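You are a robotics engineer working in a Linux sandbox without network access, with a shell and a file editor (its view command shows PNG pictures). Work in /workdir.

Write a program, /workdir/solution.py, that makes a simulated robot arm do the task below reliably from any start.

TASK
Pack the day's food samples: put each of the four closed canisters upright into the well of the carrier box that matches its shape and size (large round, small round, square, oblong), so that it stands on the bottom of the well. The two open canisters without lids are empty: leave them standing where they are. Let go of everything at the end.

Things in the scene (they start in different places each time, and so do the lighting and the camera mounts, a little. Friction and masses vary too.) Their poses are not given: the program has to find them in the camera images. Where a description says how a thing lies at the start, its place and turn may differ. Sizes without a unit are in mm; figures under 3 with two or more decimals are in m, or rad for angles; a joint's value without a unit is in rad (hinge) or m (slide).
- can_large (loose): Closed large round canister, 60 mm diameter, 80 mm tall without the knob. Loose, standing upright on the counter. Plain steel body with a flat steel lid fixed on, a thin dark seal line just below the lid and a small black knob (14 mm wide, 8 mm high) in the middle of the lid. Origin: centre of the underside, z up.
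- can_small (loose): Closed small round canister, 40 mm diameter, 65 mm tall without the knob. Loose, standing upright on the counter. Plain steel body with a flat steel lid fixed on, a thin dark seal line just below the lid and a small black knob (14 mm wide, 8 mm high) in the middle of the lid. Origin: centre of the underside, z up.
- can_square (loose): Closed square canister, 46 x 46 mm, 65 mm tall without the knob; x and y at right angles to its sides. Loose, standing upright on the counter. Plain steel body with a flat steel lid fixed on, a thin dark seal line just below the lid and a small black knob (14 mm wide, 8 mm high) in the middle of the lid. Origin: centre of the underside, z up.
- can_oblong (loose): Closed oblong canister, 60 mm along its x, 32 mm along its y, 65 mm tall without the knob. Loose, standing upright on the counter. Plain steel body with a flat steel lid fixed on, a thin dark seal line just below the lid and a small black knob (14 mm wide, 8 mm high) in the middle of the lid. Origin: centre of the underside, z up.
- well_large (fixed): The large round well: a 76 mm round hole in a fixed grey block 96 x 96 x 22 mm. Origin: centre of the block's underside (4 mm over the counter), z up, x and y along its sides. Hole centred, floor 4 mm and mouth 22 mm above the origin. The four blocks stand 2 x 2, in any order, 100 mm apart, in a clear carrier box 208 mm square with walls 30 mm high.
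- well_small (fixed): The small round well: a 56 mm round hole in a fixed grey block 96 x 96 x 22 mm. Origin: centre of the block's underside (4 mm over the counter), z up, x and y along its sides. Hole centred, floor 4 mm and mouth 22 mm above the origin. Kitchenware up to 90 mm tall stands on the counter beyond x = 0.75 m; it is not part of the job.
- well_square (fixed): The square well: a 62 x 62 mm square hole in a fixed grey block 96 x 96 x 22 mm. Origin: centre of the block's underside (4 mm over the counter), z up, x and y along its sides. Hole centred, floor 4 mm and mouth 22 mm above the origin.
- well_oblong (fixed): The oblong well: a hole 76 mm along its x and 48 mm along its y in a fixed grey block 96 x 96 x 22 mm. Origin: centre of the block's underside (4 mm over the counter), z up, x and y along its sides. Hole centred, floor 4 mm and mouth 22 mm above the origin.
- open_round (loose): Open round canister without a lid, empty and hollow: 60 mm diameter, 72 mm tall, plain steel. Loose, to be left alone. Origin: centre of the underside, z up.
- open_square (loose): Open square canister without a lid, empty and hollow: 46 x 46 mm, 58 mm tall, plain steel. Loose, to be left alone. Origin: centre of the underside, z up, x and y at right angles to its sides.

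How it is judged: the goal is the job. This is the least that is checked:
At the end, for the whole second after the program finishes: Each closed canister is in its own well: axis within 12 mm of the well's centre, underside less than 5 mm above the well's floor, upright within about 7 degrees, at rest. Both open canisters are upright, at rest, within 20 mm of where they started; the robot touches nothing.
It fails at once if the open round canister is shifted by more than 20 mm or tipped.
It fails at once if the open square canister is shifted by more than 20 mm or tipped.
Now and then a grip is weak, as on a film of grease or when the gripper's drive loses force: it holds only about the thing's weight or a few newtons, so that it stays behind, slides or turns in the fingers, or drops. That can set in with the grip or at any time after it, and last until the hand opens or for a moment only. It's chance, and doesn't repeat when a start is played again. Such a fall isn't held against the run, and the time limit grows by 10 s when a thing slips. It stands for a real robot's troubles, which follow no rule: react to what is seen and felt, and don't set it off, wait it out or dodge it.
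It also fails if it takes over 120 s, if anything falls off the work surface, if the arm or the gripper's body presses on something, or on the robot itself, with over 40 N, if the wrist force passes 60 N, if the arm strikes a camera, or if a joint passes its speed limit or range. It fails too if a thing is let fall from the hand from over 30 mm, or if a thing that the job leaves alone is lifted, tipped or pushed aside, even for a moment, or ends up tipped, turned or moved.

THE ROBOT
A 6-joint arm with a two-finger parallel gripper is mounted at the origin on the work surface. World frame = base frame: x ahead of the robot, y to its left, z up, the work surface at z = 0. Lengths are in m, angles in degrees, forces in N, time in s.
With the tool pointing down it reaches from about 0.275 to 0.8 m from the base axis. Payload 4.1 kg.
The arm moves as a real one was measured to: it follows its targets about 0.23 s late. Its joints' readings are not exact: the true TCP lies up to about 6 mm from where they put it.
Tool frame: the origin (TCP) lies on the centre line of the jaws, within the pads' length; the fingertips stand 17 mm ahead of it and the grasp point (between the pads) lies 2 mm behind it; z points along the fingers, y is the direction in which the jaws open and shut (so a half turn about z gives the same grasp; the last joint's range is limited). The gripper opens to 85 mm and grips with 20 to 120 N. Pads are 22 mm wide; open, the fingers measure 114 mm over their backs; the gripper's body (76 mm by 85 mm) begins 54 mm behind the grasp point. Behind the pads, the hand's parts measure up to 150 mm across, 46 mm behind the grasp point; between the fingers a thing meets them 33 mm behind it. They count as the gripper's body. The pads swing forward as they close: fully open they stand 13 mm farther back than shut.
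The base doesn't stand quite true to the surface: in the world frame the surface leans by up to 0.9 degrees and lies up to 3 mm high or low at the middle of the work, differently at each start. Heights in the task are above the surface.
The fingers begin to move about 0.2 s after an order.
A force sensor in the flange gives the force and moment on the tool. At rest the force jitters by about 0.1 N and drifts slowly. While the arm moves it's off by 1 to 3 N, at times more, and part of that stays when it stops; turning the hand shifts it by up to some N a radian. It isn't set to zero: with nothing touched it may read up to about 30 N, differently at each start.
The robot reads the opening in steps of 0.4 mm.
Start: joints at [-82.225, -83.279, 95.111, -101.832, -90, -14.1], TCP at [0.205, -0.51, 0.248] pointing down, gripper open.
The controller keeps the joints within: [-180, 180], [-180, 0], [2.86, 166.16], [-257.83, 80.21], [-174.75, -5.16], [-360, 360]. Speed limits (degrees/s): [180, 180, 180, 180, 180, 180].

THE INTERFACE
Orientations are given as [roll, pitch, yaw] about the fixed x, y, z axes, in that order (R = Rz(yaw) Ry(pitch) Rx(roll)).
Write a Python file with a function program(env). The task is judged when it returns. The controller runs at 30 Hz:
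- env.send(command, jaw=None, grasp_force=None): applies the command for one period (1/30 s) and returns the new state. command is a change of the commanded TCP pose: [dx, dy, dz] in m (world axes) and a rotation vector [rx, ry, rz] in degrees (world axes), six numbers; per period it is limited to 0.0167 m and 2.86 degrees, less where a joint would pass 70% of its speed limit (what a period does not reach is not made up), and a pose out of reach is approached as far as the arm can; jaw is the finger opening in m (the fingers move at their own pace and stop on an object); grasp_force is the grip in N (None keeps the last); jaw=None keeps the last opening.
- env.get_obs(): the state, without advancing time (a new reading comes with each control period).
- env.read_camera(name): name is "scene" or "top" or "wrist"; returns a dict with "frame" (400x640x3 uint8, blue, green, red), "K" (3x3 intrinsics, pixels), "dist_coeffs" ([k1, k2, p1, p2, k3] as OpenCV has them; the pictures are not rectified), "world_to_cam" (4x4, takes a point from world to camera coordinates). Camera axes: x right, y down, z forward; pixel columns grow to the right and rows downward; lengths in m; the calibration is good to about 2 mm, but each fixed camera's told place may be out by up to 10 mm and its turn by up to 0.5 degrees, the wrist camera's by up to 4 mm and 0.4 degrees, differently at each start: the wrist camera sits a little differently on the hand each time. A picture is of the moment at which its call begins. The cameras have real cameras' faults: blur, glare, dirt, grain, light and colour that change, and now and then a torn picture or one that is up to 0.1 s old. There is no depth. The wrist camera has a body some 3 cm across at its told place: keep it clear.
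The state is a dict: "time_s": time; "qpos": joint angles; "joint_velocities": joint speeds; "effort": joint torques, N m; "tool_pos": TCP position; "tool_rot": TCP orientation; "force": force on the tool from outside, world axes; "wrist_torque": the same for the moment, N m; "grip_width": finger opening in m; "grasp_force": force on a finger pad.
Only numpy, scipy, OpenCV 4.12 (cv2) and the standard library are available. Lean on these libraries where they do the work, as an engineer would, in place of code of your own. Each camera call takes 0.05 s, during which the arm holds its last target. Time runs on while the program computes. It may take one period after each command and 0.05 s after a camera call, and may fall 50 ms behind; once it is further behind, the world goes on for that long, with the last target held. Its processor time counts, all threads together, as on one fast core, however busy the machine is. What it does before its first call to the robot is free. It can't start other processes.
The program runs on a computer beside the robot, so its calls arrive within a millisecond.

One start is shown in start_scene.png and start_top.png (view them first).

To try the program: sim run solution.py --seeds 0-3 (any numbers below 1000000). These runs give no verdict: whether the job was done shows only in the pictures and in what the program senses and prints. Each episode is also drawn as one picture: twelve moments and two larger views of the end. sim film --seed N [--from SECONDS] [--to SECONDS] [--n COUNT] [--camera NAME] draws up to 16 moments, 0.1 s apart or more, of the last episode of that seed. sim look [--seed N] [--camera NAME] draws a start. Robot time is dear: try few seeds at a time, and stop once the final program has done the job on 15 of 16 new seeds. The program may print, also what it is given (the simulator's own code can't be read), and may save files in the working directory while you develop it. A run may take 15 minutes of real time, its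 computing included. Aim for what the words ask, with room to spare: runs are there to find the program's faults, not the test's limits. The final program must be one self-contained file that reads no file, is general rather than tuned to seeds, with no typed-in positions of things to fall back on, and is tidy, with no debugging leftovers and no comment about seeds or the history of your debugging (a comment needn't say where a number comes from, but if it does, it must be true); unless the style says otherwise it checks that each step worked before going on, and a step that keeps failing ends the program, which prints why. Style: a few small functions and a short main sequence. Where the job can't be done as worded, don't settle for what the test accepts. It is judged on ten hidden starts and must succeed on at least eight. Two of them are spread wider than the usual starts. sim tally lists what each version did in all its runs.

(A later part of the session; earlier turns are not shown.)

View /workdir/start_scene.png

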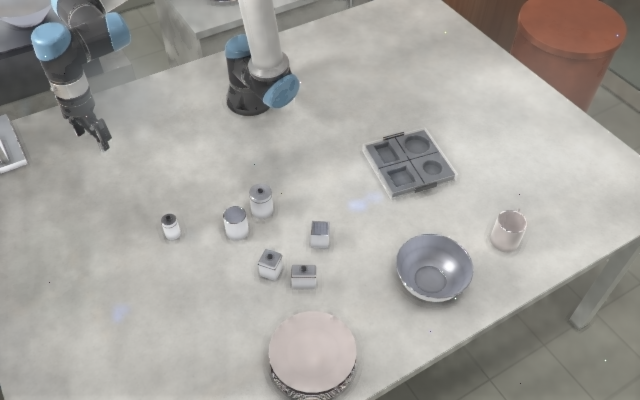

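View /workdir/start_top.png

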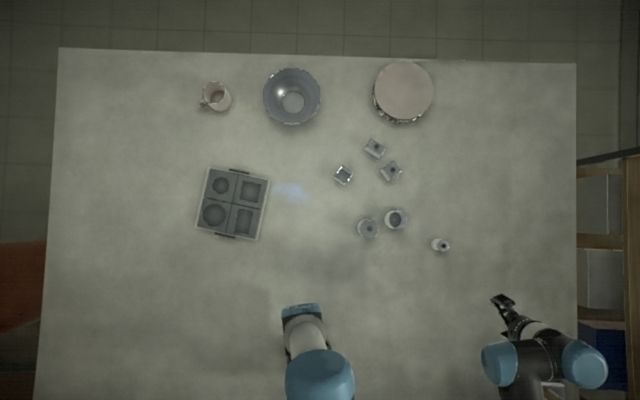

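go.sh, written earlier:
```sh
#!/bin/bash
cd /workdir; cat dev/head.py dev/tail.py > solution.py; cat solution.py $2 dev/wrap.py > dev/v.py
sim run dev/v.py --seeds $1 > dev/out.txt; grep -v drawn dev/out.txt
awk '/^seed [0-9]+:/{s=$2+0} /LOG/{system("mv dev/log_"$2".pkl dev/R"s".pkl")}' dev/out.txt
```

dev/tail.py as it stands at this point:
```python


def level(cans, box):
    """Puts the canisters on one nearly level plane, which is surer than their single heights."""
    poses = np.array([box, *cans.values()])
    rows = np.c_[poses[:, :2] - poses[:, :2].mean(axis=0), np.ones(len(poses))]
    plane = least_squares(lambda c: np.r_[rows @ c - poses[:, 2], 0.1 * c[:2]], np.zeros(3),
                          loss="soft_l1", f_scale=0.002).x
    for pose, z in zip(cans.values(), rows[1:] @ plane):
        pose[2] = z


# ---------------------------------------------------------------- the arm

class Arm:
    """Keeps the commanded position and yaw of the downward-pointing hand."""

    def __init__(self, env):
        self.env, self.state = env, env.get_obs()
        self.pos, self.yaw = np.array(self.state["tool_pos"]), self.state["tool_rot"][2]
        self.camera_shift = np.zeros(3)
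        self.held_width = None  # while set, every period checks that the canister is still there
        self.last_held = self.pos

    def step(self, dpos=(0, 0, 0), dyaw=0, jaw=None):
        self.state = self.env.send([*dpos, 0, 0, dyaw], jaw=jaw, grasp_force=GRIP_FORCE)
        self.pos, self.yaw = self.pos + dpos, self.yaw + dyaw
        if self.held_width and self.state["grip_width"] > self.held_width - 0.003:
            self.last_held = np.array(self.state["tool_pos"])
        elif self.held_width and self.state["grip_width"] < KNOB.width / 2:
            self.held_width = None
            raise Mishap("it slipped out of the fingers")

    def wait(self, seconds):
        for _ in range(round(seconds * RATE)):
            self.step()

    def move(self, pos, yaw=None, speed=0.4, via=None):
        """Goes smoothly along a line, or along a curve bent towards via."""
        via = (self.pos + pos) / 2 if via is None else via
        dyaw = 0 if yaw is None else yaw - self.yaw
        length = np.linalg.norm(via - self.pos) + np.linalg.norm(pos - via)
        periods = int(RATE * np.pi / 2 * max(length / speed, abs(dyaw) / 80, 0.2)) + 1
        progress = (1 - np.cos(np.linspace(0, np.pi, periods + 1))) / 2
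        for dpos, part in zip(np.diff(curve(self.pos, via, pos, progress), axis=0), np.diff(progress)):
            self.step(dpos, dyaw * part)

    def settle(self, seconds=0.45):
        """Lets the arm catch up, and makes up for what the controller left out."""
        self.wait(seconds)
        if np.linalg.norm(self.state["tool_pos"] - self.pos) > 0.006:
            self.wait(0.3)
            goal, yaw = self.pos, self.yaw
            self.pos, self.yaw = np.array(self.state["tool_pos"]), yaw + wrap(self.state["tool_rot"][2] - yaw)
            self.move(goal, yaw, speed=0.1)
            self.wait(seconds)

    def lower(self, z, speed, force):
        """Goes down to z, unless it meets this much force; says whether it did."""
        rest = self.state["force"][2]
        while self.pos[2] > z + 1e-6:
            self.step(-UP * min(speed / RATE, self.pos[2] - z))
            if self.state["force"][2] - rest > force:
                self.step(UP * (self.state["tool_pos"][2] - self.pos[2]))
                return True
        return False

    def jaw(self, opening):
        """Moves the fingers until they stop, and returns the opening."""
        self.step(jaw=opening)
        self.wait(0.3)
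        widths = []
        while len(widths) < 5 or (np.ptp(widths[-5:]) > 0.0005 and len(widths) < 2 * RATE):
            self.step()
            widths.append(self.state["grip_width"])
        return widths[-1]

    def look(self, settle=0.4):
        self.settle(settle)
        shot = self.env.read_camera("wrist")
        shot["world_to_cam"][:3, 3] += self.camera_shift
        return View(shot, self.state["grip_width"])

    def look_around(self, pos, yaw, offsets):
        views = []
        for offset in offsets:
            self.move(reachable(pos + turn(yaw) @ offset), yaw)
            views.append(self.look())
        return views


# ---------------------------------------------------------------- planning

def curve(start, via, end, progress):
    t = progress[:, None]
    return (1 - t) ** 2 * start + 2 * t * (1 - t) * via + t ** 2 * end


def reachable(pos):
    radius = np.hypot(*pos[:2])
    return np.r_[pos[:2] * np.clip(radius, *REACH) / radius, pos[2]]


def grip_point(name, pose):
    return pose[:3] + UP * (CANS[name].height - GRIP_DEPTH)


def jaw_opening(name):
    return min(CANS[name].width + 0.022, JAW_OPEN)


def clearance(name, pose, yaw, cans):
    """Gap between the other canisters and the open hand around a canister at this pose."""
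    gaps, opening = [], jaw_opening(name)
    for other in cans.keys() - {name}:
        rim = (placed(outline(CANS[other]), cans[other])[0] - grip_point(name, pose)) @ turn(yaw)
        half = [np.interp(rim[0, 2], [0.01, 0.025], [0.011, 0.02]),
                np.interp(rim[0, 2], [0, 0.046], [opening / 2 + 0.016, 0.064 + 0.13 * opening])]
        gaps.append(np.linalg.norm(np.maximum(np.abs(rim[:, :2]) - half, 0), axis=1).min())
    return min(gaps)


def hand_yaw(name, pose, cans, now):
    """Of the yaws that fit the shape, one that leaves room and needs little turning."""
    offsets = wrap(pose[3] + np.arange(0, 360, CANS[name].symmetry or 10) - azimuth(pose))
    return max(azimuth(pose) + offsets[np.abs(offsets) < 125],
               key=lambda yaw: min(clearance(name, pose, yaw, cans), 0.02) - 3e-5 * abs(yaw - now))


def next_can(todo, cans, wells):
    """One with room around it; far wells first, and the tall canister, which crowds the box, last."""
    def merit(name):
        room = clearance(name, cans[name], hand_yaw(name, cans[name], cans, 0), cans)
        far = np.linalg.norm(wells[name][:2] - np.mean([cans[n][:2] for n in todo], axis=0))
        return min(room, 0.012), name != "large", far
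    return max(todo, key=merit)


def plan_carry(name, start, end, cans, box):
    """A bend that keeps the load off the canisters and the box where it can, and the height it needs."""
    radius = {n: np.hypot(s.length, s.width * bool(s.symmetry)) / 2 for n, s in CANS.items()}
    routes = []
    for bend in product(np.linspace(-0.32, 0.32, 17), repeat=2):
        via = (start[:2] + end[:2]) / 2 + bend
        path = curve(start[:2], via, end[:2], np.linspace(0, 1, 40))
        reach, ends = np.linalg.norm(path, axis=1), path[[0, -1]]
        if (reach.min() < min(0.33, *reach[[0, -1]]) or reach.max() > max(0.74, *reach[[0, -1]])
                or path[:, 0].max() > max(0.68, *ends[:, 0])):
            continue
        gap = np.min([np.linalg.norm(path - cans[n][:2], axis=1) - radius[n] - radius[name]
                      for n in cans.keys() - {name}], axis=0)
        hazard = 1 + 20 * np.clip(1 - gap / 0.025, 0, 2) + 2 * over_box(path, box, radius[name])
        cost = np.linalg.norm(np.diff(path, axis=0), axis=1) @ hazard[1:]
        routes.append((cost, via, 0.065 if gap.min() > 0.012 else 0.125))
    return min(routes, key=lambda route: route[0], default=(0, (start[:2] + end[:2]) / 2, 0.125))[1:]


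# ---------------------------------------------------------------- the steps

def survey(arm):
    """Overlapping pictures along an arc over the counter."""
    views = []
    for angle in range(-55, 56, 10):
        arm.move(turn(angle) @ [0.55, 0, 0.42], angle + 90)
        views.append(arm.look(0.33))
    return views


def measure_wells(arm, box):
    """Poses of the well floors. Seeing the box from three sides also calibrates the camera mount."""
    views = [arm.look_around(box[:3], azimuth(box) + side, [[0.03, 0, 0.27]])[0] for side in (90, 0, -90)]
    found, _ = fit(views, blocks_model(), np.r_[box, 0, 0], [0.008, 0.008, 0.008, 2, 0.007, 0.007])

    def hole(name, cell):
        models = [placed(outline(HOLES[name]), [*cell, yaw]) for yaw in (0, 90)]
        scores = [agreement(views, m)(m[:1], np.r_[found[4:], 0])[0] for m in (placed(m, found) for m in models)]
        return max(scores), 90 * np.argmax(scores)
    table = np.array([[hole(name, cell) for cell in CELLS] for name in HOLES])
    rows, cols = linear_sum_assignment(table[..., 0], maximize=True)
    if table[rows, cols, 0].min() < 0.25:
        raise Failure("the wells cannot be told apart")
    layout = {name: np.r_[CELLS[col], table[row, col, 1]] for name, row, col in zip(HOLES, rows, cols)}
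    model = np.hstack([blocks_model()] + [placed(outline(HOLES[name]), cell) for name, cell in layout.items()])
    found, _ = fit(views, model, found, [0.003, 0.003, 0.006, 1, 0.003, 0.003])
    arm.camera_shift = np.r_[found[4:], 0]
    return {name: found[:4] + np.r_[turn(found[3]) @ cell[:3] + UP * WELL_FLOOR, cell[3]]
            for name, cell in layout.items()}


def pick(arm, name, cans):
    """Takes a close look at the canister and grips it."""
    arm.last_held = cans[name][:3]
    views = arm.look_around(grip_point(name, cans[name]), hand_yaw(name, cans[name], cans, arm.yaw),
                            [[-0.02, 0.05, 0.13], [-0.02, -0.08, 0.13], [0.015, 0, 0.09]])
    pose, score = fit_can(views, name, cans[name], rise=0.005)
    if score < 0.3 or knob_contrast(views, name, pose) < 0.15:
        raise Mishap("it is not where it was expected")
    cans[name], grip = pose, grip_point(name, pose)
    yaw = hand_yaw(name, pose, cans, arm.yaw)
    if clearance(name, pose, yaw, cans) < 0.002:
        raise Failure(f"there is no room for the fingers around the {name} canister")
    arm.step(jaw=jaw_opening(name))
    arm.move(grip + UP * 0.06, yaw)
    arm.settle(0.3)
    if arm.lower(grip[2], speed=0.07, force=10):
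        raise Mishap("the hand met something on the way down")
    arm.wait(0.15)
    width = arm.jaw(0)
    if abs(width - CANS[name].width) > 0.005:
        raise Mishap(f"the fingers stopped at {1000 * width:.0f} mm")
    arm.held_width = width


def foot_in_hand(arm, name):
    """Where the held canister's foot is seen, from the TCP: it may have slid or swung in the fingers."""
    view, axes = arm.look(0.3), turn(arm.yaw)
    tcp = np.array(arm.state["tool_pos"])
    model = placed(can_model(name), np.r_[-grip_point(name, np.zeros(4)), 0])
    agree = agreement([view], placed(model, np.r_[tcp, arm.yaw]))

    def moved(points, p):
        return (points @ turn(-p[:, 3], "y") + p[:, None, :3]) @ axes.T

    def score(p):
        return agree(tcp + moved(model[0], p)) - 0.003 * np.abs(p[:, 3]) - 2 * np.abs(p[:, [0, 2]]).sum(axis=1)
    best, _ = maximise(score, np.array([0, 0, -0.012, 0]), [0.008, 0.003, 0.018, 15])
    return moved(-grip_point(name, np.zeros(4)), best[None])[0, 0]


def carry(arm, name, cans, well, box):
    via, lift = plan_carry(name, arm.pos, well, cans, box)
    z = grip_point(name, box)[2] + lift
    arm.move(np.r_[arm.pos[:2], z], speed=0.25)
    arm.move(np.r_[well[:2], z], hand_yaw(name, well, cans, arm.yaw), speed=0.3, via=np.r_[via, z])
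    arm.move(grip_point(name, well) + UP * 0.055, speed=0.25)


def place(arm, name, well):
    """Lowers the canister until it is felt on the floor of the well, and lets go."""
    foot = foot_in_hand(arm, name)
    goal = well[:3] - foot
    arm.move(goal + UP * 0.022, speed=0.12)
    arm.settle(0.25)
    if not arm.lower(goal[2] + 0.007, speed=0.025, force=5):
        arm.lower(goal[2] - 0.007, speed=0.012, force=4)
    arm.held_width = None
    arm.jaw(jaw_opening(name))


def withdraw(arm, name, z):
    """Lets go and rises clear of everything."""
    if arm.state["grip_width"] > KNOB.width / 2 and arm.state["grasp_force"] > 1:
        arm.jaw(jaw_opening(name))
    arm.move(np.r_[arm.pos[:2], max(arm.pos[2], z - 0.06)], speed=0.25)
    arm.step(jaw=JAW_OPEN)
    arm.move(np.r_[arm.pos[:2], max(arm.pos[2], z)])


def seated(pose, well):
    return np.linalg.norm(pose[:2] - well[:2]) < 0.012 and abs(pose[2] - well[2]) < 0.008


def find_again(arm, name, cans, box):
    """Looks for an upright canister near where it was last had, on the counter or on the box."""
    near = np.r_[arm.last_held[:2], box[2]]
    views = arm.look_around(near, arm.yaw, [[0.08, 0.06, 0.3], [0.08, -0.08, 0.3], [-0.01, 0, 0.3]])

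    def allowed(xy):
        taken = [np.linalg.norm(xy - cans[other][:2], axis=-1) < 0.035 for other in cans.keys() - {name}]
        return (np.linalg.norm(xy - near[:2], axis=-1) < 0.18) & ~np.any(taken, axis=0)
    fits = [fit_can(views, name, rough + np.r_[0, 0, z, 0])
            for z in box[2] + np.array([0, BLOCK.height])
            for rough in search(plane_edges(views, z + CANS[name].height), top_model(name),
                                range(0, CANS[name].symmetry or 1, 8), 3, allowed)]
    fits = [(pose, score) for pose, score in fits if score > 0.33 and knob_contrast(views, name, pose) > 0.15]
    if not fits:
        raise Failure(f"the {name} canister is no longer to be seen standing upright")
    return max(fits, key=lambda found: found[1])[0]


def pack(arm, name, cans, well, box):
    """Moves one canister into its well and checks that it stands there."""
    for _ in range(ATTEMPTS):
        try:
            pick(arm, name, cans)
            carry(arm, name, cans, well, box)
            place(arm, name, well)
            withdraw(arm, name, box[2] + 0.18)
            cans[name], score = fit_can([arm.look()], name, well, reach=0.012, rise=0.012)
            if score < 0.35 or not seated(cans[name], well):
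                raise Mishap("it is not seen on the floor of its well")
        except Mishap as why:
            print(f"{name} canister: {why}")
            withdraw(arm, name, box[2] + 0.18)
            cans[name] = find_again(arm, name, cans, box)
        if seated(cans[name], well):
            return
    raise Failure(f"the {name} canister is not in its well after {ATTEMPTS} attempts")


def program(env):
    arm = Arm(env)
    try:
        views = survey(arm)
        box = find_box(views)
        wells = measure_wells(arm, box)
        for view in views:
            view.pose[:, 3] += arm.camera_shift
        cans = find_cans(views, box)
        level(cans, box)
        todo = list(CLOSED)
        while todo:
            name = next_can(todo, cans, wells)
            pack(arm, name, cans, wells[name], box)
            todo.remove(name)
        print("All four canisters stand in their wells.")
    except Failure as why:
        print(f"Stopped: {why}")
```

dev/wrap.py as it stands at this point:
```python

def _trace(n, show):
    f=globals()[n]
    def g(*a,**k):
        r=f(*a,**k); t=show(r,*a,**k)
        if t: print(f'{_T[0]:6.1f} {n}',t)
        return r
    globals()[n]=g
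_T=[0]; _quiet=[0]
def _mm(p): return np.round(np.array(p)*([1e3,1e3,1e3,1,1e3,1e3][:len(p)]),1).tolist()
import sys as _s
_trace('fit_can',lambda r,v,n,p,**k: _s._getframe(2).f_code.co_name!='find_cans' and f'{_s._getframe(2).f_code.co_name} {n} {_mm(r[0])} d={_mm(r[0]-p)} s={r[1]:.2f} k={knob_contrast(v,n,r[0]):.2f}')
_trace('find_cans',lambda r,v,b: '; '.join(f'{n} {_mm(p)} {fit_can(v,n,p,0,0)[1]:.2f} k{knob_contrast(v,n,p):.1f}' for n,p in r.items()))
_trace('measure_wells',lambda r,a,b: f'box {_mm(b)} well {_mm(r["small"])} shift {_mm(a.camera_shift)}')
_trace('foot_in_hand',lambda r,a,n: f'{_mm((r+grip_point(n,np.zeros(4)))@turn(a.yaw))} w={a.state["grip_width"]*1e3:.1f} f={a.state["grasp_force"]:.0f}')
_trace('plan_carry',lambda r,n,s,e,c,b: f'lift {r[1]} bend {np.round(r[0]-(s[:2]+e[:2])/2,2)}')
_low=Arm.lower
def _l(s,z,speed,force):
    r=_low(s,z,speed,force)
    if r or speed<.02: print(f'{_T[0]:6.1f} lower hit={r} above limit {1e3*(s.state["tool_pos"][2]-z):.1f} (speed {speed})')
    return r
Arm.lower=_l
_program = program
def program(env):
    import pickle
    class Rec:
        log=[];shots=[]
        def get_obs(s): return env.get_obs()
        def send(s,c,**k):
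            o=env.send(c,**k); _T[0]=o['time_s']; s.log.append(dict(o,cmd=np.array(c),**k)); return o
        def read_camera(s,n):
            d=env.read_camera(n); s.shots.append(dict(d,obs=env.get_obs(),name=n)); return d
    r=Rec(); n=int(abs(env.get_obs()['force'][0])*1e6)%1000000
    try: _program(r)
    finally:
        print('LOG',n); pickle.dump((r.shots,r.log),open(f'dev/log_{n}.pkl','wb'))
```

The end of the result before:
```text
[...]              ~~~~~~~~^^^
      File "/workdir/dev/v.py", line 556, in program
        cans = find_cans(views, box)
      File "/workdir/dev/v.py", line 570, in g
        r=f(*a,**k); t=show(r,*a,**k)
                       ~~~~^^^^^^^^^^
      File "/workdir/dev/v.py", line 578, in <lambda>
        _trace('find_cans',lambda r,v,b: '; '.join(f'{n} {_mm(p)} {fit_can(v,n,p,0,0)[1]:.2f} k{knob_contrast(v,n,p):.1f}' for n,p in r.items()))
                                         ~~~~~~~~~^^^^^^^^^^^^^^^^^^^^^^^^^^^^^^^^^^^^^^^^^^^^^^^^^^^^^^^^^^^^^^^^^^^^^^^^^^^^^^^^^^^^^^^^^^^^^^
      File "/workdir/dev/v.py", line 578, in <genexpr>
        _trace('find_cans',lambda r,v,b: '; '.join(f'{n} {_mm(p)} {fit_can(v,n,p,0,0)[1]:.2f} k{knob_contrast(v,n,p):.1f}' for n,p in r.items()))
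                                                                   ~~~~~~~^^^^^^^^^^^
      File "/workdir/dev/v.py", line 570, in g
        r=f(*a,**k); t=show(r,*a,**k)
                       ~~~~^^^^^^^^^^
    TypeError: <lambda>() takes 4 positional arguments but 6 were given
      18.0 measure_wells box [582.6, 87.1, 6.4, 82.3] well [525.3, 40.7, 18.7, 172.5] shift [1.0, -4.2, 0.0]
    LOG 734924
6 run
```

```bash
cd /workdir/dev; python3 - <<'E'
s=open('tail.py').read()
s=s.replace('''    return {name: found[:4] + np.r_[turn(found[3]) @ cell[:3] + UP * WELL_FLOOR, cell[3]]
            for name, cell in layout.items()}''','''    box = found[:4]
    return box, {name: box + np.r_[turn(box[3]) @ cell[:3] + UP * WELL_FLOOR, cell[3]] for name, cell in layout.items()}''')
s=s.replace('''        box = find_box(views)
        wells = measure_wells(arm, box)''','''        box, wells = measure_box(arm, find_box(views))''').replace("def measure_wells","def measure_box").replace('"""Poses of the well floors. Seeing the box from','"""Poses of the box and its well floors. Seeing it from')
s=s.replace("[0.008, 0.008, 0.008, 2, 0.007, 0.007]","[0.01, 0.01, 0.012, 2, 0.007, 0.007]")
open('tail.py','w').write(s)
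s=open('wrap.py').read()
s=s.replace("lambda r,v,n,p,**k","lambda r,v,n,p,*a,**k").replace("!='find_cans'"," not in ('find_cans','<genexpr>')").replace("'measure_wells'","'measure_box'").replace('well {_mm(r["small"])}','-> {_mm(r[0])}')
open('wrap.py','w').write(s)
E
./go.sh 12
```

```text
seed 12: ran (87.03 s, 3.59 s of it while the program computed)
  peaks (forces smoothed over 0.04 s; joint_speed as a share of its limit): {'wrist_N': 18.19, 'joint_speed': 0.41}
  printed:
      17.2 measure_box box [475.0, 302.9, 7.8, 71.6] -> [476.8, 300.0, 4.2, 71.8] shift [-0.2, -2.2, 0.0]
      17.2 find_cans small [516.1, -312.2, 10.7, 0.0] 0.47 k1.2; square [698.7, -84.5, 10.3, 53.2] 0.55 k0.9; oblong [561.2, -200.0, 5.2, 11.7] 0.51 k0.9; large [499.7, -454.3, 6.7, 0.0] 0.46 k0.6; open round [426.0, -122.4, 3.3, 0.0] 0.50 k0.0; open square [410.4, -412.0, 6.9, 26.8] 0.59 k-0.0
      23.2 fit_can pick square [698.2, -82.3, 4.3, 50.8] d=[-0.4, 2.3, -4.9, -2.4] s=0.42 k=1.16
      25.5 plan_carry lift 0.065 bend [0.12 0.08]
      29.6 foot_in_hand [0.4, 0.4, -2.0] w=45.8 f=27
      32.2 lower hit=False above limit 2.6 (speed 0.012)
      33.9 fit_can pack square [445.2, 362.4, 3.2, 161.4] d=[0.2, -0.8, -9.0, -0.3] s=0.58 k=1.67
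    square canister: it is not seen on the floor of its well
      37.7 fit_can find_again square [446.2, 361.3, 6.6, 73.2] d=[0.2, -0.7, 2.4, 1.2] s=0.56 k=1.45
      37.7 fit_can find_again square [551.4, 344.3, -3.4, 73.0] d=[-0.6, 0.3, -7.6, -7.0] s=0.22 k=0.16
      37.7 fit_can find_again square [438.1, 280.3, 10.2, 72.6] d=[6.1, 2.3, 6.0, -7.4] s=0.18 k=-0.37
      37.7 fit_can find_again square [447.2, 360.5, 16.2, 74.5] d=[-4.8, 0.5, -14.0, 2.5] s=0.46 k=1.32
      37.7 fit_can find_again square [441.2, 269.5, 35.2, 71.4] d=[1.2, 3.5, 5.0, -0.6] s=0.23 k=0.02
      37.7 fit_can find_again square [525.8, 232.5, 30.2, 72.3] d=[-6.2, 0.5, -0.0, -7.7] s=0.30 k=-1.06
      43.0 fit_can pick small [516.1, -311.9, 9.5, 0.0] d=[-0.0, 0.3, 2.2, 0.0] s=0.42 k=0.94
      45.3 plan_carry lift 0.065 bend [-0.24 -0.2 ]
      50.7 foot_in_hand [-0.2, -0.6, -2.5] w=39.1 f=25
      53.1 lower hit=True above limit 4.2 (speed 0.012)
      54.8 fit_can pack small [412.8, 268.5, 5.0, 71.8] d=[-0.9, 0.3, -7.2, 0.0] s=0.52 k=1.66
      58.9 fit_can pick oblong [561.6, -199.6, 8.8, 9.7] d=[0.5, 0.4, 1.3, -2.0] s=0.46 k=1.16
      61.2 plan_carry lift 0.065 bend [-0.08  0.  ]
      64.7 foot_in_hand [-1.7, -1.1, -1.7] w=31.6 f=25
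      67.0 lower hit=True above limit 6.4 (speed 0.012)
      68.7 fit_can pack oblong [510.1, 236.7, 12.9, 160.0] d=[1.5, -0.1, 0.7, -1.7] s=0.70 k=1.82
      73.6 fit_can pick large [498.1, -454.0, 10.6, 0.0] d=[-1.6, 0.3, 3.0, 0.0] s=0.44 k=1.04
      75.9 plan_carry lift 0.065 bend [0.2  0.32]
      81.8 foot_in_hand [0.6, -0.8, -1.3] w=59.3 f=28
      84.0 lower hit=True above limit 7.4 (speed 0.012)
      85.6 fit_can pack large [538.1, 331.9, 9.3, 161.8] d=[-1.8, 0.0, -2.9, 0.0] s=0.63 k=1.86
    All four canisters stand in their wells.
    LOG 769899
1 run
```

```bash
cd /workdir/dev; python3 - <<'E'
s=open('tail.py').read()
s=s.replace("[[-0.02, 0.05, 0.13], [-0.02, -0.08, 0.13], [0.015, 0, 0.09]])","[[-0.025, 0.05, 0.13], [0.015, -0.035, 0.1]])")
s=s.replace("cans[name], rise=0.005)","cans[name], rise=0.003)")
s=s.replace('''    if not arm.lower(goal[2] + 0.007, speed=0.025, force=5):
        arm.lower(goal[2] - 0.007, speed=0.012, force=4)
    arm.held_width = None
    arm.jaw(jaw_opening(name))
''','''    too_early = arm.lower(goal[2] + 0.007, speed=0.025, force=5)
    if too_early or not arm.lower(goal[2] - 0.011, speed=0.012, force=4):
        raise Mishap("the floor of the well was not felt where it should be")
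''')
s=s.replace('''and lets go."""
    foot''','''"""
    foot''').replace('well, """','well."""')
s=s.replace('''    if arm.state["grip_width"] > KNOB''','''    arm.held_width = None
    if arm.state["grip_width"] > KNOB''').replace(''' and arm.state["grasp_force"] > 1:''',''' and arm.state["grip_width"] < jaw_opening(name) - 0.005:''')
s=s.replace('''if arm.state["grip_width"] > KNOB.width / 2 and arm.state["grip_width"] < jaw_opening(name) - 0.005:''','''if KNOB.width / 2 < arm.state["grip_width"] < jaw_opening(name) - 0.005:''')
s=s.replace("reach=0.012, rise=0.012","reach=0.014, rise=0.003").replace("< 0.008\n","< 0.009\n")
open('tail.py','w').write(s)
E
./go.sh 14-21
```

```text
seed 14: ran (74.96 s, 3.08 s of it while the program computed)
  peaks (forces smoothed over 0.04 s; joint_speed as a share of its limit): {'wrist_N': 16.46, 'joint_speed': 0.41}
  printed:
      17.4 measure_box box [534.6, 259.5, 3.3, 20.7] -> [534.2, 258.1, 1.7, 20.7] shift [1.0, 0.3, 0.0]
      17.4 find_cans small [467.5, -348.0, 0.9, 0.0] 0.51 k1.6; square [470.3, -115.4, 0.1, 71.2] 0.50 k1.8; oblong [402.3, -458.6, 4.2, 158.7] 0.56 k1.8; large [506.2, 41.9, 3.0, 0.0] 0.50 k1.7; open round [614.3, -241.1, 0.2, 0.0] 0.61 k0.0; open square [573.4, -384.1, 10.7, 39.7] 0.59 k0.0
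      23.2 fit_can pick small [466.7, -347.6, 4.6, 0.0] d=[-0.8, 0.4, 1.8, 0.0] s=0.53 k=1.55
      25.5 plan_carry lift 0.065 bend [0.16 0.08]
      30.4 foot_in_hand [-1.9, -0.6, -3.0] w=39.5 f=25
      32.6 lower hit=True above limit 10.4 (speed 0.012)
      34.3 fit_can pack small [563.5, 321.9, 6.7, 20.7] d=[0.2, -0.6, -3.0, 0.0] s=0.58 k=0.83
      38.6 fit_can pick oblong [400.0, -460.3, 3.9, 157.7] d=[-2.3, -1.7, 0.8, -1.0] s=0.57 k=1.58
      40.9 plan_carry lift 0.065 bend [-0.16  0.32]
      46.7 foot_in_hand [-1.0, -0.9, -0.3] w=31.6 f=25
      49.1 lower hit=True above limit 9.0 (speed 0.012)
      50.8 fit_can pack oblong [472.2, 287.6, 10.6, 20.7] d=[2.5, 0.4, 1.0, 0.0] s=0.65 k=1.21
      53.5 fit_can pick square [468.9, -116.5, 1.3, 72.5] d=[-1.4, -1.1, -0.9, 1.3] s=0.52 k=1.58
      55.8 plan_carry lift 0.065 bend [-0.16  0.04]
      59.2 foot_in_hand [-2.3, -0.6, -0.8] w=45.8 f=27
      61.5 lower hit=True above limit 9.3 (speed 0.012)
      63.2 fit_can pack square [506.7, 194.2, 6.7, 107.0] d=[1.7, 0.5, -3.0, -3.7] s=0.57 k=1.17
      65.1 fit_can pick large [504.9, 39.0, 2.6, 0.0] d=[-1.3, -2.9, 0.9, 0.0] s=0.48 k=1.80
      67.4 plan_carry lift 0.065 bend [0.08 0.  ]
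      69.8 foot_in_hand [-0.7, -1.1, -1.1] w=59.3 f=28
      71.9 lower hit=True above limit 12.2 (speed 0.012)
      73.5 fit_can pack large [597.7, 228.6, 6.8, 110.7] d=[-0.9, -0.4, -2.9, 0.0] s=0.67 k=1.25
    All four canisters stand in their wells.
    LOG 903704
seed 15: ran (79.47 s, 3.62 s of it while the program computed)
  peaks (forces smoothed over 0.04 s; joint_speed as a share of its limit): {'wrist_N': 17.04, 'joint_speed': 0.41}
  printed:
      17.4 measure_box box [538.4, 313.4, 14.0, 64.0] -> [541.8, 313.9, 6.4, 64.0] shift [-3.4, 0.1, 0.0]
      17.4 find_cans small [452.1, -95.9, 1.9, 0.0] 0.48 k1.2; square [520.5, 21.8, 2.8, 35.4] 0.50 k1.4; oblong [522.3, -450.8, -5.5, 76.0] 0.54 k1.4; large [559.3, -312.5, -1.0, 0.0] 0.50 k1.3; open round [438.2, -237.2, -1.4, 0.0] 0.50 k-0.0; open square [428.2, -410.8, -1.1, 72.0] 0.52 k-0.0
      24.1 fit_can pick oblong [521.8, -451.0, -2.5, 73.2] d=[-0.4, -0.2, 1.0, -2.8] s=0.56 k=1.50
      26.3 plan_carry lift 0.065 bend [ 0.28 -0.32]
      33.1 foot_in_hand [-1.6, -0.7, 1.8] w=31.6 f=26
      35.1 lower hit=True above limit 13.7 (speed 0.012)
      36.8 fit_can pack oblong [518.4, 380.5, 11.5, 154.5] d=[-0.4, -0.2, -2.9, 0.5] s=0.75 k=1.08
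      40.0 fit_can pick small [450.3, -97.8, -0.2, 0.0] d=[-1.8, -1.9, -1.6, 0.0] s=0.51 k=1.51
      42.2 plan_carry lift 0.065 bend [ 0.24 -0.12]
      47.0 foot_in_hand [-1.3, -0.6, -1.3] w=39.1 f=25
      49.3 lower hit=True above limit 10.9 (speed 0.012)
      51.0 fit_can pack small [608.9, 336.6, 11.4, 64.0] d=[0.2, -0.3, -3.0, 0.0] s=0.77 k=1.20
      53.4 fit_can pick square [518.7, 20.7, 0.6, 35.0] d=[-1.8, -1.1, -2.2, -0.5] s=0.56 k=1.87
      55.7 plan_carry lift 0.065 bend [-0.04 -0.12]
      58.1 foot_in_hand [-1.4, -0.4, -3.6] w=45.4 f=34
      60.5 lower hit=True above limit 9.5 (speed 0.012)
      62.2 fit_can pack square [566.9, 245.2, 11.4, 153.2] d=[2.1, -1.8, -3.0, -0.8] s=0.69 k=1.17
      65.5 fit_can pick large [559.7, -312.5, 0.3, 0.0] d=[0.5, -0.0, 2.1, 0.0] s=0.52 k=1.42
      67.8 plan_carry lift 0.065 bend [-0.12  0.16]
      72.4 foot_in_hand [11.9, -0.4, -2.8] w=58.9 f=29
      73.7 lower hit=True above limit 8.2 (speed 0.025)
    large canister: the floor of the well was not felt where it should be
      77.9 fit_can find_again large [521.8, 264.9, -2.0, 0.0] d=[-2.2, 0.9, -8.4, 0.0] s=0.28 k=1.06
      77.9 fit_can find_again large [474.1, 286.3, 14.1, 0.0] d=[-1.9, -3.7, 7.7, 0.0] s=0.21 k=0.00
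      77.9 fit_can find_again large [494.9, 342.1, 10.0, 0.0] d=[0.9, -1.9, 3.6, 0.0] s=0.09 k=-0.31
      77.9 fit_can find_again large [528.8, 263.1, 18.5, 0.0] d=[-3.2, -0.9, -13.9, 0.0] s=0.22 k=0.40
      77.9 fit_can find_again large [474.8, 285.0, 18.4, 0.0] d=[-3.2, 3.0, -14.0, 0.0] s=0.21 k=-0.02
      77.9 fit_can find_again large [534.1, 360.4, 24.7, 0.0] d=[-7.9, 6.4, -7.7, 0.0] s=0.18 k=-0.48
    Stopped: the large canister is no longer to be seen standing upright
    LOG 199394
seed 16: ran (85.9 s, 3.87 s of it while the program computed)
  peaks (forces smoothed over 0.04 s; joint_speed as a share of its limit): {'wrist_N': 12.85, 'joint_speed': 0.44}
  printed:
      17.7 measure_box box [601.8, 226.5, 4.6, 81.1] -> [600.2, 227.3, 6.6, 81.4] shift [0.5, 1.2, 0.0]
      17.7 find_cans small [424.1, -127.5, 5.1, 0.0] 0.51 k1.4; square [534.6, -140.1, 4.9, 56.6] 0.50 k1.3; oblong [464.3, -495.7, 1.2, 142.2] 0.51 k1.8; large [434.9, -204.8, 7.1, 0.0] 0.47 k1.5; open round [594.1, -337.8, 10.5, 0.0] 0.61 k0.4; open square [601.7, -55.7, 7.8, 88.7] 0.53 k-0.2
      22.5 fit_can pick square [532.7, -139.2, 5.9, 55.2] d=[-1.9, 0.9, -0.5, -1.4] s=0.50 k=1.59
      24.8 plan_carry lift 0.065 bend [-0.24  0.24]
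      29.8 foot_in_hand [-1.7, 0.7, -0.2] w=45.8 f=27
      32.3 lower hit=True above limit 8.6 (speed 0.012)
      34.0 fit_can pack square [560.8, 282.7, 14.2, 172.3] d=[2.6, -1.5, -0.3, 0.9] s=0.58 k=1.19
      38.2 fit_can pick oblong [463.1, -491.8, 8.4, 140.3] d=[-1.2, 3.9, 3.0, -1.8] s=0.53 k=1.53
      40.5 plan_carry lift 0.125 bend [-0.04  0.32]
    oblong canister: it slipped out of the fingers
      44.8 fit_can find_again oblong [462.9, -491.3, 7.4, 138.9] d=[0.9, -1.3, 0.8, 2.9] s=0.55 k=1.68
      44.8 fit_can find_again oblong [597.7, -371.7, 4.8, 10.4] d=[-0.3, 2.3, -1.7, -5.6] s=0.16 k=-0.09
      44.8 fit_can find_again oblong [495.4, -477.2, 7.5, 143.0] d=[-6.6, 6.8, 0.9, 7.0] s=0.12 k=0.12
      44.8 fit_can find_again oblong [465.4, -495.7, 18.6, 140.3] d=[-0.6, 0.3, -14.0, -3.7] s=0.51 k=1.63
      44.8 fit_can find_again oblong [582.0, -380.0, 22.7, -5.1] d=[-8.0, 8.0, -9.9, -5.1] s=0.15 k=0.00
      44.8 fit_can find_again oblong [500.6, -521.2, 25.3, 50.4] d=[-1.4, 0.8, -7.3, 2.4] s=0.14 k=-0.22
      47.3 fit_can pick oblong [462.9, -492.1, 10.0, 139.6] d=[-0.0, -0.8, 2.5, 0.7] s=0.55 k=1.54
      49.5 plan_carry lift 0.125 bend [-0.04  0.32]
      55.1 foot_in_hand [-1.0, 0.5, -3.5] w=31.6 f=31
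      57.4 lower hit=True above limit 10.0 (speed 0.012)
      59.1 fit_can pack oblong [642.6, 169.9, 12.8, 171.0] d=[0.5, -0.5, -1.8, -0.4] s=0.66 k=0.96
      61.8 fit_can pick small [422.3, -127.7, 7.2, 0.0] d=[-1.8, -0.2, 2.0, 0.0] s=0.53 k=1.37
      64.0 plan_carry lift 0.065 bend [0.04 0.12]
      66.9 foot_in_hand [-1.7, 0.7, -2.7] w=39.1 f=25
      69.3 lower hit=True above limit 8.1 (speed 0.012)
      71.0 fit_can pack small [543.8, 183.7, 11.9, 171.4] d=[0.5, -1.7, -2.7, 0.0] s=0.68 k=1.28
      73.7 fit_can pick large [432.3, -205.4, 8.3, 0.0] d=[-2.6, -0.6, 3.0, 0.0] s=0.52 k=1.26
      76.0 plan_carry lift 0.125 bend [0.08 0.28]
      80.7 foot_in_hand [2.9, 0.1, -0.6] w=59.3 f=28
      82.8 lower hit=True above limit 11.3 (speed 0.012)
      84.5 fit_can pack large [655.0, 271.6, 11.9, 81.4] d=[-2.1, 2.3, -2.7, 0.0] s=0.60 k=0.88
    All four canisters stand in their wells.
    LOG 554201
seed 17: ran (73.3 s, 4.42 s of it while the program computed)
  peaks (forces smoothed over 0.04 s; joint_speed as a share of its limit): {'wrist_N': 13.85, 'joint_speed': 0.41}
  printed:
      18.0 measure_box box [582.6, 87.1, 6.4, 82.3] -> [581.5, 83.7, 10.1, 82.4] shift [1.0, -4.1, 0.0]
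      18.0 find_cans small [519.7, -475.0, -7.3, 0.0] 0.47 k1.7; square [621.9, -212.0, 0.0, 15.1] 0.53 k1.7; oblong [443.7, -73.9, 2.6, 106.0] 0.45 k0.7; large [504.2, -179.8, 1.2, 0.0] 0.50 k0.8; open round [555.9, -363.0, 4.5, 0.0] 0.59 k0.0; open square [618.2, -109.8, 3.9, 42.7] 0.55 k0.0
      23.6 fit_can pick oblong [443.3, -72.4, 1.9, 108.9] d=[-0.4, 1.4, -1.7, 2.9] s=0.50 k=0.85
      25.8 plan_carry lift 0.065 bend [ 0.   -0.12]
      28.7 foot_in_hand [6.8, 1.1, 2.0] w=31.6 f=26
      31.0 lower hit=True above limit 9.7 (speed 0.012)
      32.8 fit_can pack oblong [630.7, 126.3, 15.2, 171.8] d=[-6.9, -0.3, -2.9, -0.6] s=0.68 k=1.58
      35.5 fit_can pick square [621.3, -207.9, 2.2, 16.5] d=[-0.6, 4.1, 0.8, 1.4] s=0.51 k=0.76
      37.7 plan_carry lift 0.125 bend [-0.08 -0.12]
      41.5 foot_in_hand [-2.0, 1.0, 2.4] w=45.8 f=28
      44.0 lower hit=True above limit 9.0 (speed 0.012)
      45.7 fit_can pack square [541.2, 138.4, 16.7, 83.0] d=[2.6, -1.5, -1.4, 0.6] s=0.49 k=1.40
      49.3 fit_can pick small [519.1, -475.7, -3.3, 0.0] d=[-0.5, -0.8, 3.0, 0.0] s=0.36 k=0.34
      51.6 plan_carry lift 0.065 bend [-0.2   0.04]
      56.2 foot_in_hand [-0.7, 1.3, 1.2] w=39.1 f=26
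      58.8 lower hit=True above limit 5.1 (speed 0.012)
      60.6 fit_can pack small [525.8, 38.9, 15.1, 172.4] d=[0.4, -1.9, -3.0, 0.0] s=0.38 k=1.04
      62.7 fit_can pick large [503.7, -179.2, 4.3, 0.0] d=[-0.4, 0.6, 3.0, 0.0] s=0.47 k=0.45
      65.0 plan_carry lift 0.065 bend [-0.12 -0.08]
      67.8 foot_in_hand [-0.9, 0.8, -2.3] w=59.3 f=28
      70.2 lower hit=True above limit 7.1 (speed 0.012)
      71.9 fit_can pack large [624.1, 26.2, 15.1, 172.4] d=[-0.4, -1.3, -3.0, 0.0] s=0.49 k=1.14
    All four canisters stand in their wells.
    LOG 734924
seed 18: ran (88.8 s, 3.93 s of it while the program computed)
  peaks (forces smoothed over 0.04 s; joint_speed as a share of its limit): {'wrist_N': 23.64, 'joint_speed': 0.41}
  printed:
      17.1 measure_box box [437.2, 284.4, 7.6, 65.8] -> [434.6, 283.8, 7.7, 66.2] shift [1.5, 0.8, 0.0]
      17.1 find_cans small [533.8, -482.8, 3.0, 0.0] 0.45 k0.8; square [475.2, -199.1, 0.5, 21.3] 0.42 k1.4; oblong [464.6, -418.3, 5.2, 103.7] 0.46 k1.5; large [642.8, -66.0, 2.3, 0.0] 0.44 k1.0; open round [602.6, -222.7, 8.8, 0.0] 0.62 k0.0; open square [482.0, -109.4, 9.0, 33.1] 0.57 k0.0
      23.6 fit_can pick oblong [463.9, -417.3, 1.9, 104.1] d=[-0.7, 1.1, -2.7, 0.4] s=0.45 k=1.03
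      25.9 plan_carry lift 0.065 bend [-0.16 -0.04]
      31.4 foot_in_hand [7.7, 0.4, 3.2] w=31.6 f=26
      33.7 lower hit=True above limit 9.3 (speed 0.012)
      35.5 fit_can pack oblong [403.1, 351.4, 14.2, 156.5] d=[-6.0, 1.7, -1.5, 0.3] s=0.67 k=1.64
      38.9 fit_can pick square [474.9, -198.4, 4.6, 21.0] d=[-0.3, 0.7, -0.8, -0.3] s=0.42 k=0.91
      41.2 plan_carry lift 0.065 bend [-0.2  -0.24]
    square canister: it slipped out of the fingers
      45.5 fit_can find_again square [474.7, -198.7, 3.8, 21.4] d=[0.7, 1.3, -3.9, -2.6] s=0.45 k=1.02
      45.5 fit_can find_again square [613.5, -97.6, 12.0, 61.9] d=[-6.5, 0.4, 4.2, 5.9] s=0.13 k=-0.04
      45.5 fit_can find_again square [514.7, -180.0, 7.9, 26.0] d=[2.7, -4.0, 0.2, 2.0] s=0.14 k=-0.07
      45.5 fit_can find_again square [475.0, -202.1, 20.3, 22.0] d=[-1.0, 1.9, -13.4, -2.0] s=0.33 k=0.99
      45.5 fit_can find_again square [614.3, -104.3, 19.9, 55.3] d=[4.3, 5.7, -13.8, -0.7] s=0.12 k=-0.05
      45.5 fit_can find_again square [511.3, -163.4, 34.8, 29.9] d=[5.3, -7.4, 1.1, 5.9] s=0.08 k=-0.12
      47.9 fit_can pick square [474.3, -198.3, 4.1, 19.7] d=[-0.4, 0.4, 0.3, -1.7] s=0.41 k=0.86
      50.1 plan_carry lift 0.065 bend [-0.2  -0.24]
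      55.0 foot_in_hand [-2.5, 0.0, -0.7] w=45.8 f=27
      57.4 lower hit=True above limit 9.4 (speed 0.012)
      59.0 fit_can pack square [503.8, 307.3, 18.7, 68.0] d=[3.3, -2.0, 3.0, 1.8] s=0.55 k=1.30
      63.3 fit_can pick small [533.6, -481.4, 6.8, 0.0] d=[-0.2, 1.4, 3.0, 0.0] s=0.43 k=0.66
      65.6 plan_carry lift 0.065 bend [-0.16  0.2 ]
      70.9 foot_in_hand [-0.9, -0.2, -2.0] w=39.1 f=28
      73.4 lower hit=True above limit 6.7 (speed 0.012)
      75.2 fit_can pack small [370.4, 256.7, 12.7, 66.2] d=[1.8, -1.5, -3.0, 0.0] s=0.51 k=1.54
      78.0 fit_can pick large [640.9, -64.3, 7.7, 0.0] d=[-2.0, 1.7, 3.0, 0.0] s=0.45 k=1.04
      80.3 plan_carry lift 0.065 bend [0.   0.12]
      83.3 foot_in_hand [-0.2, -0.1, -0.5] w=58.9 f=28
      85.7 lower hit=True above limit 8.4 (speed 0.012)
      87.3 fit_can pack large [461.2, 217.4, 14.9, 156.2] d=[1.0, -0.5, -0.9, 0.0] s=0.49 k=1.37
    All four canisters stand in their wells.
    LOG 341511
seed 19: ran (83.64 s, 3.77 s of it while the program computed)
  peaks (forces smoothed over 0.04 s; joint_speed as a share of its limit): {'wrist_N': 18.99, 'joint_speed': 0.41}
  printed:
      17.6 measure_box box [465.3, 224.9, 3.5, 64.4] -> [466.9, 223.6, 3.8, 64.9] shift [-1.2, -1.2, 0.0]
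      17.6 find_cans small [540.8, -82.4, -1.3, 0.0] 0.50 k1.7; square [618.6, -88.0, -5.4, 77.1] 0.50 k1.7; oblong [468.4, -246.5, -5.8, 60.6] 0.54 k1.7; large [561.9, -369.1, -8.1, 0.0] 0.53 k1.6; open round [336.3, -244.5, 0.4, 0.0] 0.57 k0.0; open square [648.9, -237.5, -1.9, 7.2] 0.59 k0.0
      22.5 fit_can pick oblong [468.9, -243.9, -2.6, 63.1] d=[0.5, 2.6, 0.9, 2.5] s=0.48 k=1.13
      24.7 plan_carry lift 0.065 bend [-0.12  0.04]
    oblong canister: it slipped out of the fingers
      29.1 fit_can find_again oblong [469.9, -247.5, -1.9, 62.6] d=[1.9, 0.5, -5.7, -1.4] s=0.49 k=0.87
      29.1 fit_can find_again oblong [615.2, -245.4, -10.1, 99.7] d=[7.2, 6.6, -13.9, 3.7] s=0.22 k=-0.20
      29.1 fit_can find_again oblong [603.8, -116.2, -9.8, 166.0] d=[7.8, 7.8, -13.6, -2.0] s=0.22 k=-0.03
      29.1 fit_can find_again oblong [619.0, -248.8, 24.7, 7.2] d=[3.0, 1.2, -5.1, -0.8] s=0.25 k=0.00
      29.1 fit_can find_again oblong [468.1, -249.9, 15.8, 61.6] d=[4.1, 0.1, -14.0, -2.4] s=0.40 k=0.65
      29.1 fit_can find_again oblong [591.0, -128.8, 15.9, 163.8] d=[7.0, 7.2, -13.9, -4.2] s=0.22 k=-0.08
      31.6 fit_can pick oblong [470.2, -243.4, -4.8, 61.8] d=[0.4, 4.1, -2.8, -0.8] s=0.49 k=1.11
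      33.9 plan_carry lift 0.065 bend [-0.12  0.04]
      38.1 foot_in_hand [-0.4, -0.1, 5.7] w=32.0 f=25
      40.2 lower hit=True above limit 12.6 (speed 0.012)
      41.9 fit_can pack oblong [444.0, 289.1, 8.9, 156.8] d=[1.2, -1.0, -2.9, 1.9] s=0.65 k=1.56
      44.7 fit_can pick small [540.2, -82.5, 0.8, 0.0] d=[-0.6, -0.1, 2.9, 0.0] s=0.42 k=0.41
      46.9 plan_carry lift 0.065 bend [0.08 0.12]
      50.1 foot_in_hand [-2.3, -0.1, -1.8] w=39.1 f=25
      52.4 lower hit=True above limit 9.5 (speed 0.012)
      54.1 fit_can pack small [534.0, 247.2, 8.8, 64.9] d=[0.7, -0.4, -3.0, 0.0] s=0.60 k=1.84
      56.6 fit_can pick square [613.9, -84.5, -4.4, 77.4] d=[-4.7, 3.6, -1.0, 0.3] s=0.44 k=0.42
      58.9 plan_carry lift 0.065 bend [0.04 0.08]
      61.6 foot_in_hand [15.2, -2.8, -1.0] w=45.8 f=27
      63.2 lower hit=True above limit 19.9 (speed 0.012)
      64.8 fit_can pack square [485.4, 161.2, 8.8, 154.9] d=[-5.5, 4.1, -3.0, 0.1] s=0.39 k=-0.06
      68.2 fit_can pick large [560.1, -363.6, -3.8, 0.0] d=[-1.8, 5.5, 3.0, 0.0] s=0.40 k=0.48
      70.4 plan_carry lift 0.065 bend [-0.16  0.16]
      74.9 foot_in_hand [-1.1, 0.8, -7.6] w=58.9 f=29
      77.7 lower hit=False above limit 2.4 (speed 0.012)
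    large canister: the floor of the well was not felt where it should be
      81.9 fit_can find_again large [401.8, 196.5, 7.4, 0.0] d=[1.8, -1.5, 3.6, 0.0] s=0.51 k=1.29
      81.9 fit_can find_again large [418.2, 254.1, 2.7, 0.0] d=[-1.8, 2.1, -1.1, 0.0] s=0.08 k=-0.04
      81.9 fit_can find_again large [527.0, 145.6, -0.6, 0.0] d=[1.0, -0.4, -4.4, 0.0] s=0.10 k=0.94
      81.9 fit_can find_again large [404.0, 194.0, 15.8, 0.0] d=[-4.0, 2.0, -14.0, 0.0] s=0.42 k=1.37
      81.9 fit_can find_again large [469.8, 257.7, 28.9, 0.0] d=[-2.2, -6.3, -0.9, 0.0] s=0.12 k=-1.02
      81.9 fit_can find_again large [514.5, 141.9, 43.7, 0.0] d=[-1.5, -0.1, 13.9, 0.0] s=0.15 k=-0.99
    All four canisters stand in their wells.
    LOG 668856
seed 20: ran (71.8 s, 3.38 s of it while the program computed)
  peaks (forces smoothed over 0.04 s; joint_speed as a share of its limit): {'wrist_N': 13.57, 'joint_speed': 0.63}
  printed:
      18.0 measure_box box [550.1, 138.2, 8.5, 1.3] -> [550.0, 135.8, 5.7, 1.6] shift [0.7, -0.7, 0.0]
      18.0 find_cans small [426.3, -170.4, 10.1, 0.0] 0.44 k1.2; square [458.7, -421.7, 8.3, 28.6] 0.46 k1.8; oblong [522.9, -248.9, 10.4, 9.9] 0.48 k2.0; large [602.2, -96.2, 13.1, 0.0] 0.51 k1.8; open round [647.7, -238.3, 3.6, 0.0] 0.49 k-0.0; open square [605.4, -389.3, -8.4, 41.5] 0.55 k-0.2
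      22.6 fit_can pick small [423.6, -174.7, 6.8, 0.0] d=[-2.7, -4.3, -3.0, 0.0] s=0.35 k=0.76
      24.9 plan_carry lift 0.065 bend [0.08 0.  ]
      28.2 foot_in_hand [1.8, -0.9, -0.0] w=39.1 f=25
      30.3 lower hit=True above limit 12.1 (speed 0.012)
      32.0 fit_can pack small [598.6, 190.3, 11.2, 91.6] d=[0.0, 3.0, -2.5, 0.0] s=0.59 k=1.93
      35.6 fit_can pick square [457.2, -423.5, 5.9, 27.7] d=[-1.5, -1.8, -2.4, -1.0] s=0.34 k=0.50
      37.9 plan_carry lift 0.065 bend [-0.2   0.32]
      43.5 foot_in_hand [0.8, -1.0, 4.3] w=45.8 f=27
      45.9 lower hit=True above limit 10.2 (speed 0.012)
      47.6 fit_can pack square [499.0, 185.8, 10.8, 90.7] d=[0.4, 1.5, -3.0, -1.0] s=0.60 k=1.84
      50.9 fit_can pick oblong [521.7, -251.1, 6.6, 9.4] d=[-1.2, -2.2, -0.6, -0.5] s=0.41 k=0.98
      53.2 plan_carry lift 0.065 bend [ 0.   -0.04]
      56.0 foot_in_hand [-1.2, -1.4, 2.1] w=31.6 f=26
      58.4 lower hit=True above limit 10.5 (speed 0.012)
      60.1 fit_can pack oblong [502.2, 84.9, 11.2, 2.3] d=[0.8, 0.5, -2.6, 0.6] s=0.60 k=1.64
      62.0 fit_can pick large [603.3, -99.3, 7.8, 0.0] d=[1.1, -3.1, 2.0, 0.0] s=0.42 k=1.35
      64.3 plan_carry lift 0.065 bend [ 0.   -0.08]
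      66.4 foot_in_hand [-0.7, -0.3, -3.0] w=58.9 f=28
      68.7 lower hit=True above limit 8.8 (speed 0.012)
      70.4 fit_can pack large [602.6, 86.7, 14.0, 1.6] d=[1.2, -0.6, 0.3, 0.0] s=0.64 k=1.91
    All four canisters stand in their wells.
    LOG 685503
seed 21: ran (99.02 s, 4.62 s of it while the program computed)
  peaks (forces smoothed over 0.04 s; joint_speed as a share of its limit): {'wrist_N': 16.37, 'joint_speed': 0.48}
  printed:
      18.2 measure_box box [638.2, 102.0, 1.6, 66.7] -> [634.6, 98.8, 6.8, 66.7] shift [2.0, -3.6, 0.0]
      18.2 find_cans small [517.8, -232.6, -2.5, 0.0] 0.47 k1.9; square [703.1, -112.9, -2.4, 22.6] 0.45 k0.7; oblong [497.1, -442.5, 4.4, 61.8] 0.40 k1.1; large [547.5, -48.8, -0.2, 0.0] 0.49 k2.1; open round [623.0, -142.7, 1.7, 0.0] 0.54 k-0.0; open square [564.4, -379.6, 6.4, 66.2] 0.51 k0.0
      23.5 fit_can pick square [697.4, -110.4, -1.9, 21.9] d=[-5.7, 2.4, -2.9, -0.6] s=0.46 k=0.97
      25.8 plan_carry lift 0.065 bend [-0.04  0.12]
      28.4 foot_in_hand [-2.8, 1.6, -0.4] w=45.8 f=28
      31.2 lower hit=False above limit 2.5 (speed 0.012)
    square canister: the floor of the well was not felt where it should be
      35.6 fit_can find_again square [611.3, 164.6, 4.9, 66.8] d=[-0.7, -1.4, -1.9, 2.8] s=0.40 k=1.44
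      35.6 fit_can find_again square [693.7, 146.1, -4.3, 43.0] d=[-0.3, -1.9, -11.1, -5.0] s=0.16 k=-0.34
      35.6 fit_can find_again square [555.6, -8.2, 5.2, 73.4] d=[-2.4, -6.2, -1.6, 1.4] s=0.26 k=-0.11
      35.6 fit_can find_again square [613.3, 168.1, 18.8, 67.8] d=[-0.7, -3.9, -14.0, 3.8] s=0.35 k=1.50
      35.6 fit_can find_again square [682.0, 144.2, 37.2, 61.5] d=[-8.0, 4.2, 4.4, -2.5] s=0.17 k=-0.58
      35.6 fit_can find_again square [566.8, 4.4, 44.4, 73.8] d=[0.8, -7.6, 11.6, -6.2] s=0.24 k=0.75
      37.9 fit_can pick square [611.6, 167.7, 5.0, 67.2] d=[0.4, 3.1, 0.1, 0.4] s=0.43 k=1.80
      40.2 plan_carry lift 0.065 bend [0. 0.]
    square canister: it slipped out of the fingers
      44.6 fit_can find_again square [610.9, 164.8, 4.6, 66.8] d=[-1.1, -1.2, -2.2, 2.8] s=0.41 k=1.61
      44.6 fit_can find_again square [704.9, 137.4, -4.0, 23.8] d=[-1.1, -2.6, -10.8, -0.2] s=0.17 k=-1.00
      44.6 fit_can find_again square [557.0, -9.4, 5.3, 66.0] d=[-1.0, -7.4, -1.4, -6.0] s=0.25 k=-0.00
      44.6 fit_can find_again square [613.2, 168.1, 18.8, 67.4] d=[-0.8, -3.9, -14.0, 3.4] s=0.34 k=1.46
      44.6 fit_can find_again square [682.1, 144.2, 38.6, 64.2] d=[-7.9, 4.2, 5.8, 0.2] s=0.17 k=-0.59
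      44.6 fit_can find_again square [568.8, 17.6, 31.2, 66.5] d=[0.8, 7.6, -1.6, -5.5] s=0.26 k=-0.21
      47.0 fit_can pick square [610.5, 164.2, 4.6, 68.1] d=[-0.4, -0.6, -0.0, 1.3] s=0.40 k=1.77
      49.2 plan_carry lift 0.065 bend [0. 0.]
      50.6 foot_in_hand [0.9, 1.2, 5.2] w=45.8 f=27
      53.2 lower hit=True above limit 6.4 (speed 0.012)
      55.0 fit_can pack square [611.3, 168.1, 13.9, 66.3] d=[2.9, 3.6, -0.9, -0.4] s=0.52 k=1.84
      58.1 fit_can pick small [515.8, -231.4, 5.2, 0.0] d=[-1.9, 1.2, 3.0, 0.0] s=0.38 k=0.83
      60.4 plan_carry lift 0.065 bend [-0.32  0.  ]
      65.3 foot_in_hand [-0.5, 1.2, -2.3] w=39.1 f=28
      67.9 lower hit=True above limit 5.7 (speed 0.012)
      69.7 fit_can pack small [702.4, 126.1, 11.8, 66.7] d=[2.1, 1.2, -3.0, 0.0] s=0.40 k=1.93
      73.5 fit_can pick oblong [493.8, -438.3, 6.9, 58.5] d=[-3.2, 4.1, 3.0, -3.3] s=0.37 k=0.92
      75.7 plan_carry lift 0.065 bend [-0.28  0.12]
      81.0 foot_in_hand [13.0, 1.3, 3.9] w=31.6 f=25
      82.3 lower hit=True above limit 9.2 (speed 0.025)
    oblong canister: the floor of the well was not felt where it should be
      86.6 fit_can find_again oblong [572.2, 69.9, 9.3, 152.6] d=[0.2, -0.1, 2.5, 0.6] s=0.36 k=1.05
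      86.6 fit_can find_again oblong [639.7, 145.4, 4.8, 67.2] d=[-0.3, 1.4, -2.0, 3.2] s=0.21 k=0.00
      86.6 fit_can find_again oblong [606.0, 139.2, -7.2, 158.8] d=[8.0, 7.2, -14.0, 6.8] s=0.21 k=0.00
      86.6 fit_can find_again oblong [576.5, 67.9, 21.4, 156.3] d=[-1.5, 1.9, -11.4, -3.7] s=0.37 k=1.16
      86.6 fit_can find_again oblong [667.2, 10.9, 28.0, 156.9] d=[1.2, 0.9, -4.8, -3.1] s=0.15 k=-0.02
      86.6 fit_can find_again oblong [662.3, 120.1, 26.2, 65.0] d=[0.3, 2.1, -6.5, 1.0] s=0.22 k=-0.14
      89.1 fit_can pick large [543.4, -45.5, 3.8, 0.0] d=[-4.1, 3.3, 3.0, 0.0] s=0.46 k=0.54
      91.4 plan_carry lift 0.065 bend [ 0.   -0.08]
      93.5 foot_in_hand [1.9, 1.3, 0.8] w=59.3 f=28
      96.0 lower hit=True above limit 8.3 (speed 0.012)
      97.6 fit_can pack large [659.7, 32.3, 11.8, 66.7] d=[-1.0, -0.8, -3.0, 0.0] s=0.50 k=1.73
    All four canisters stand in their wells.
    LOG 88564
8 run
```

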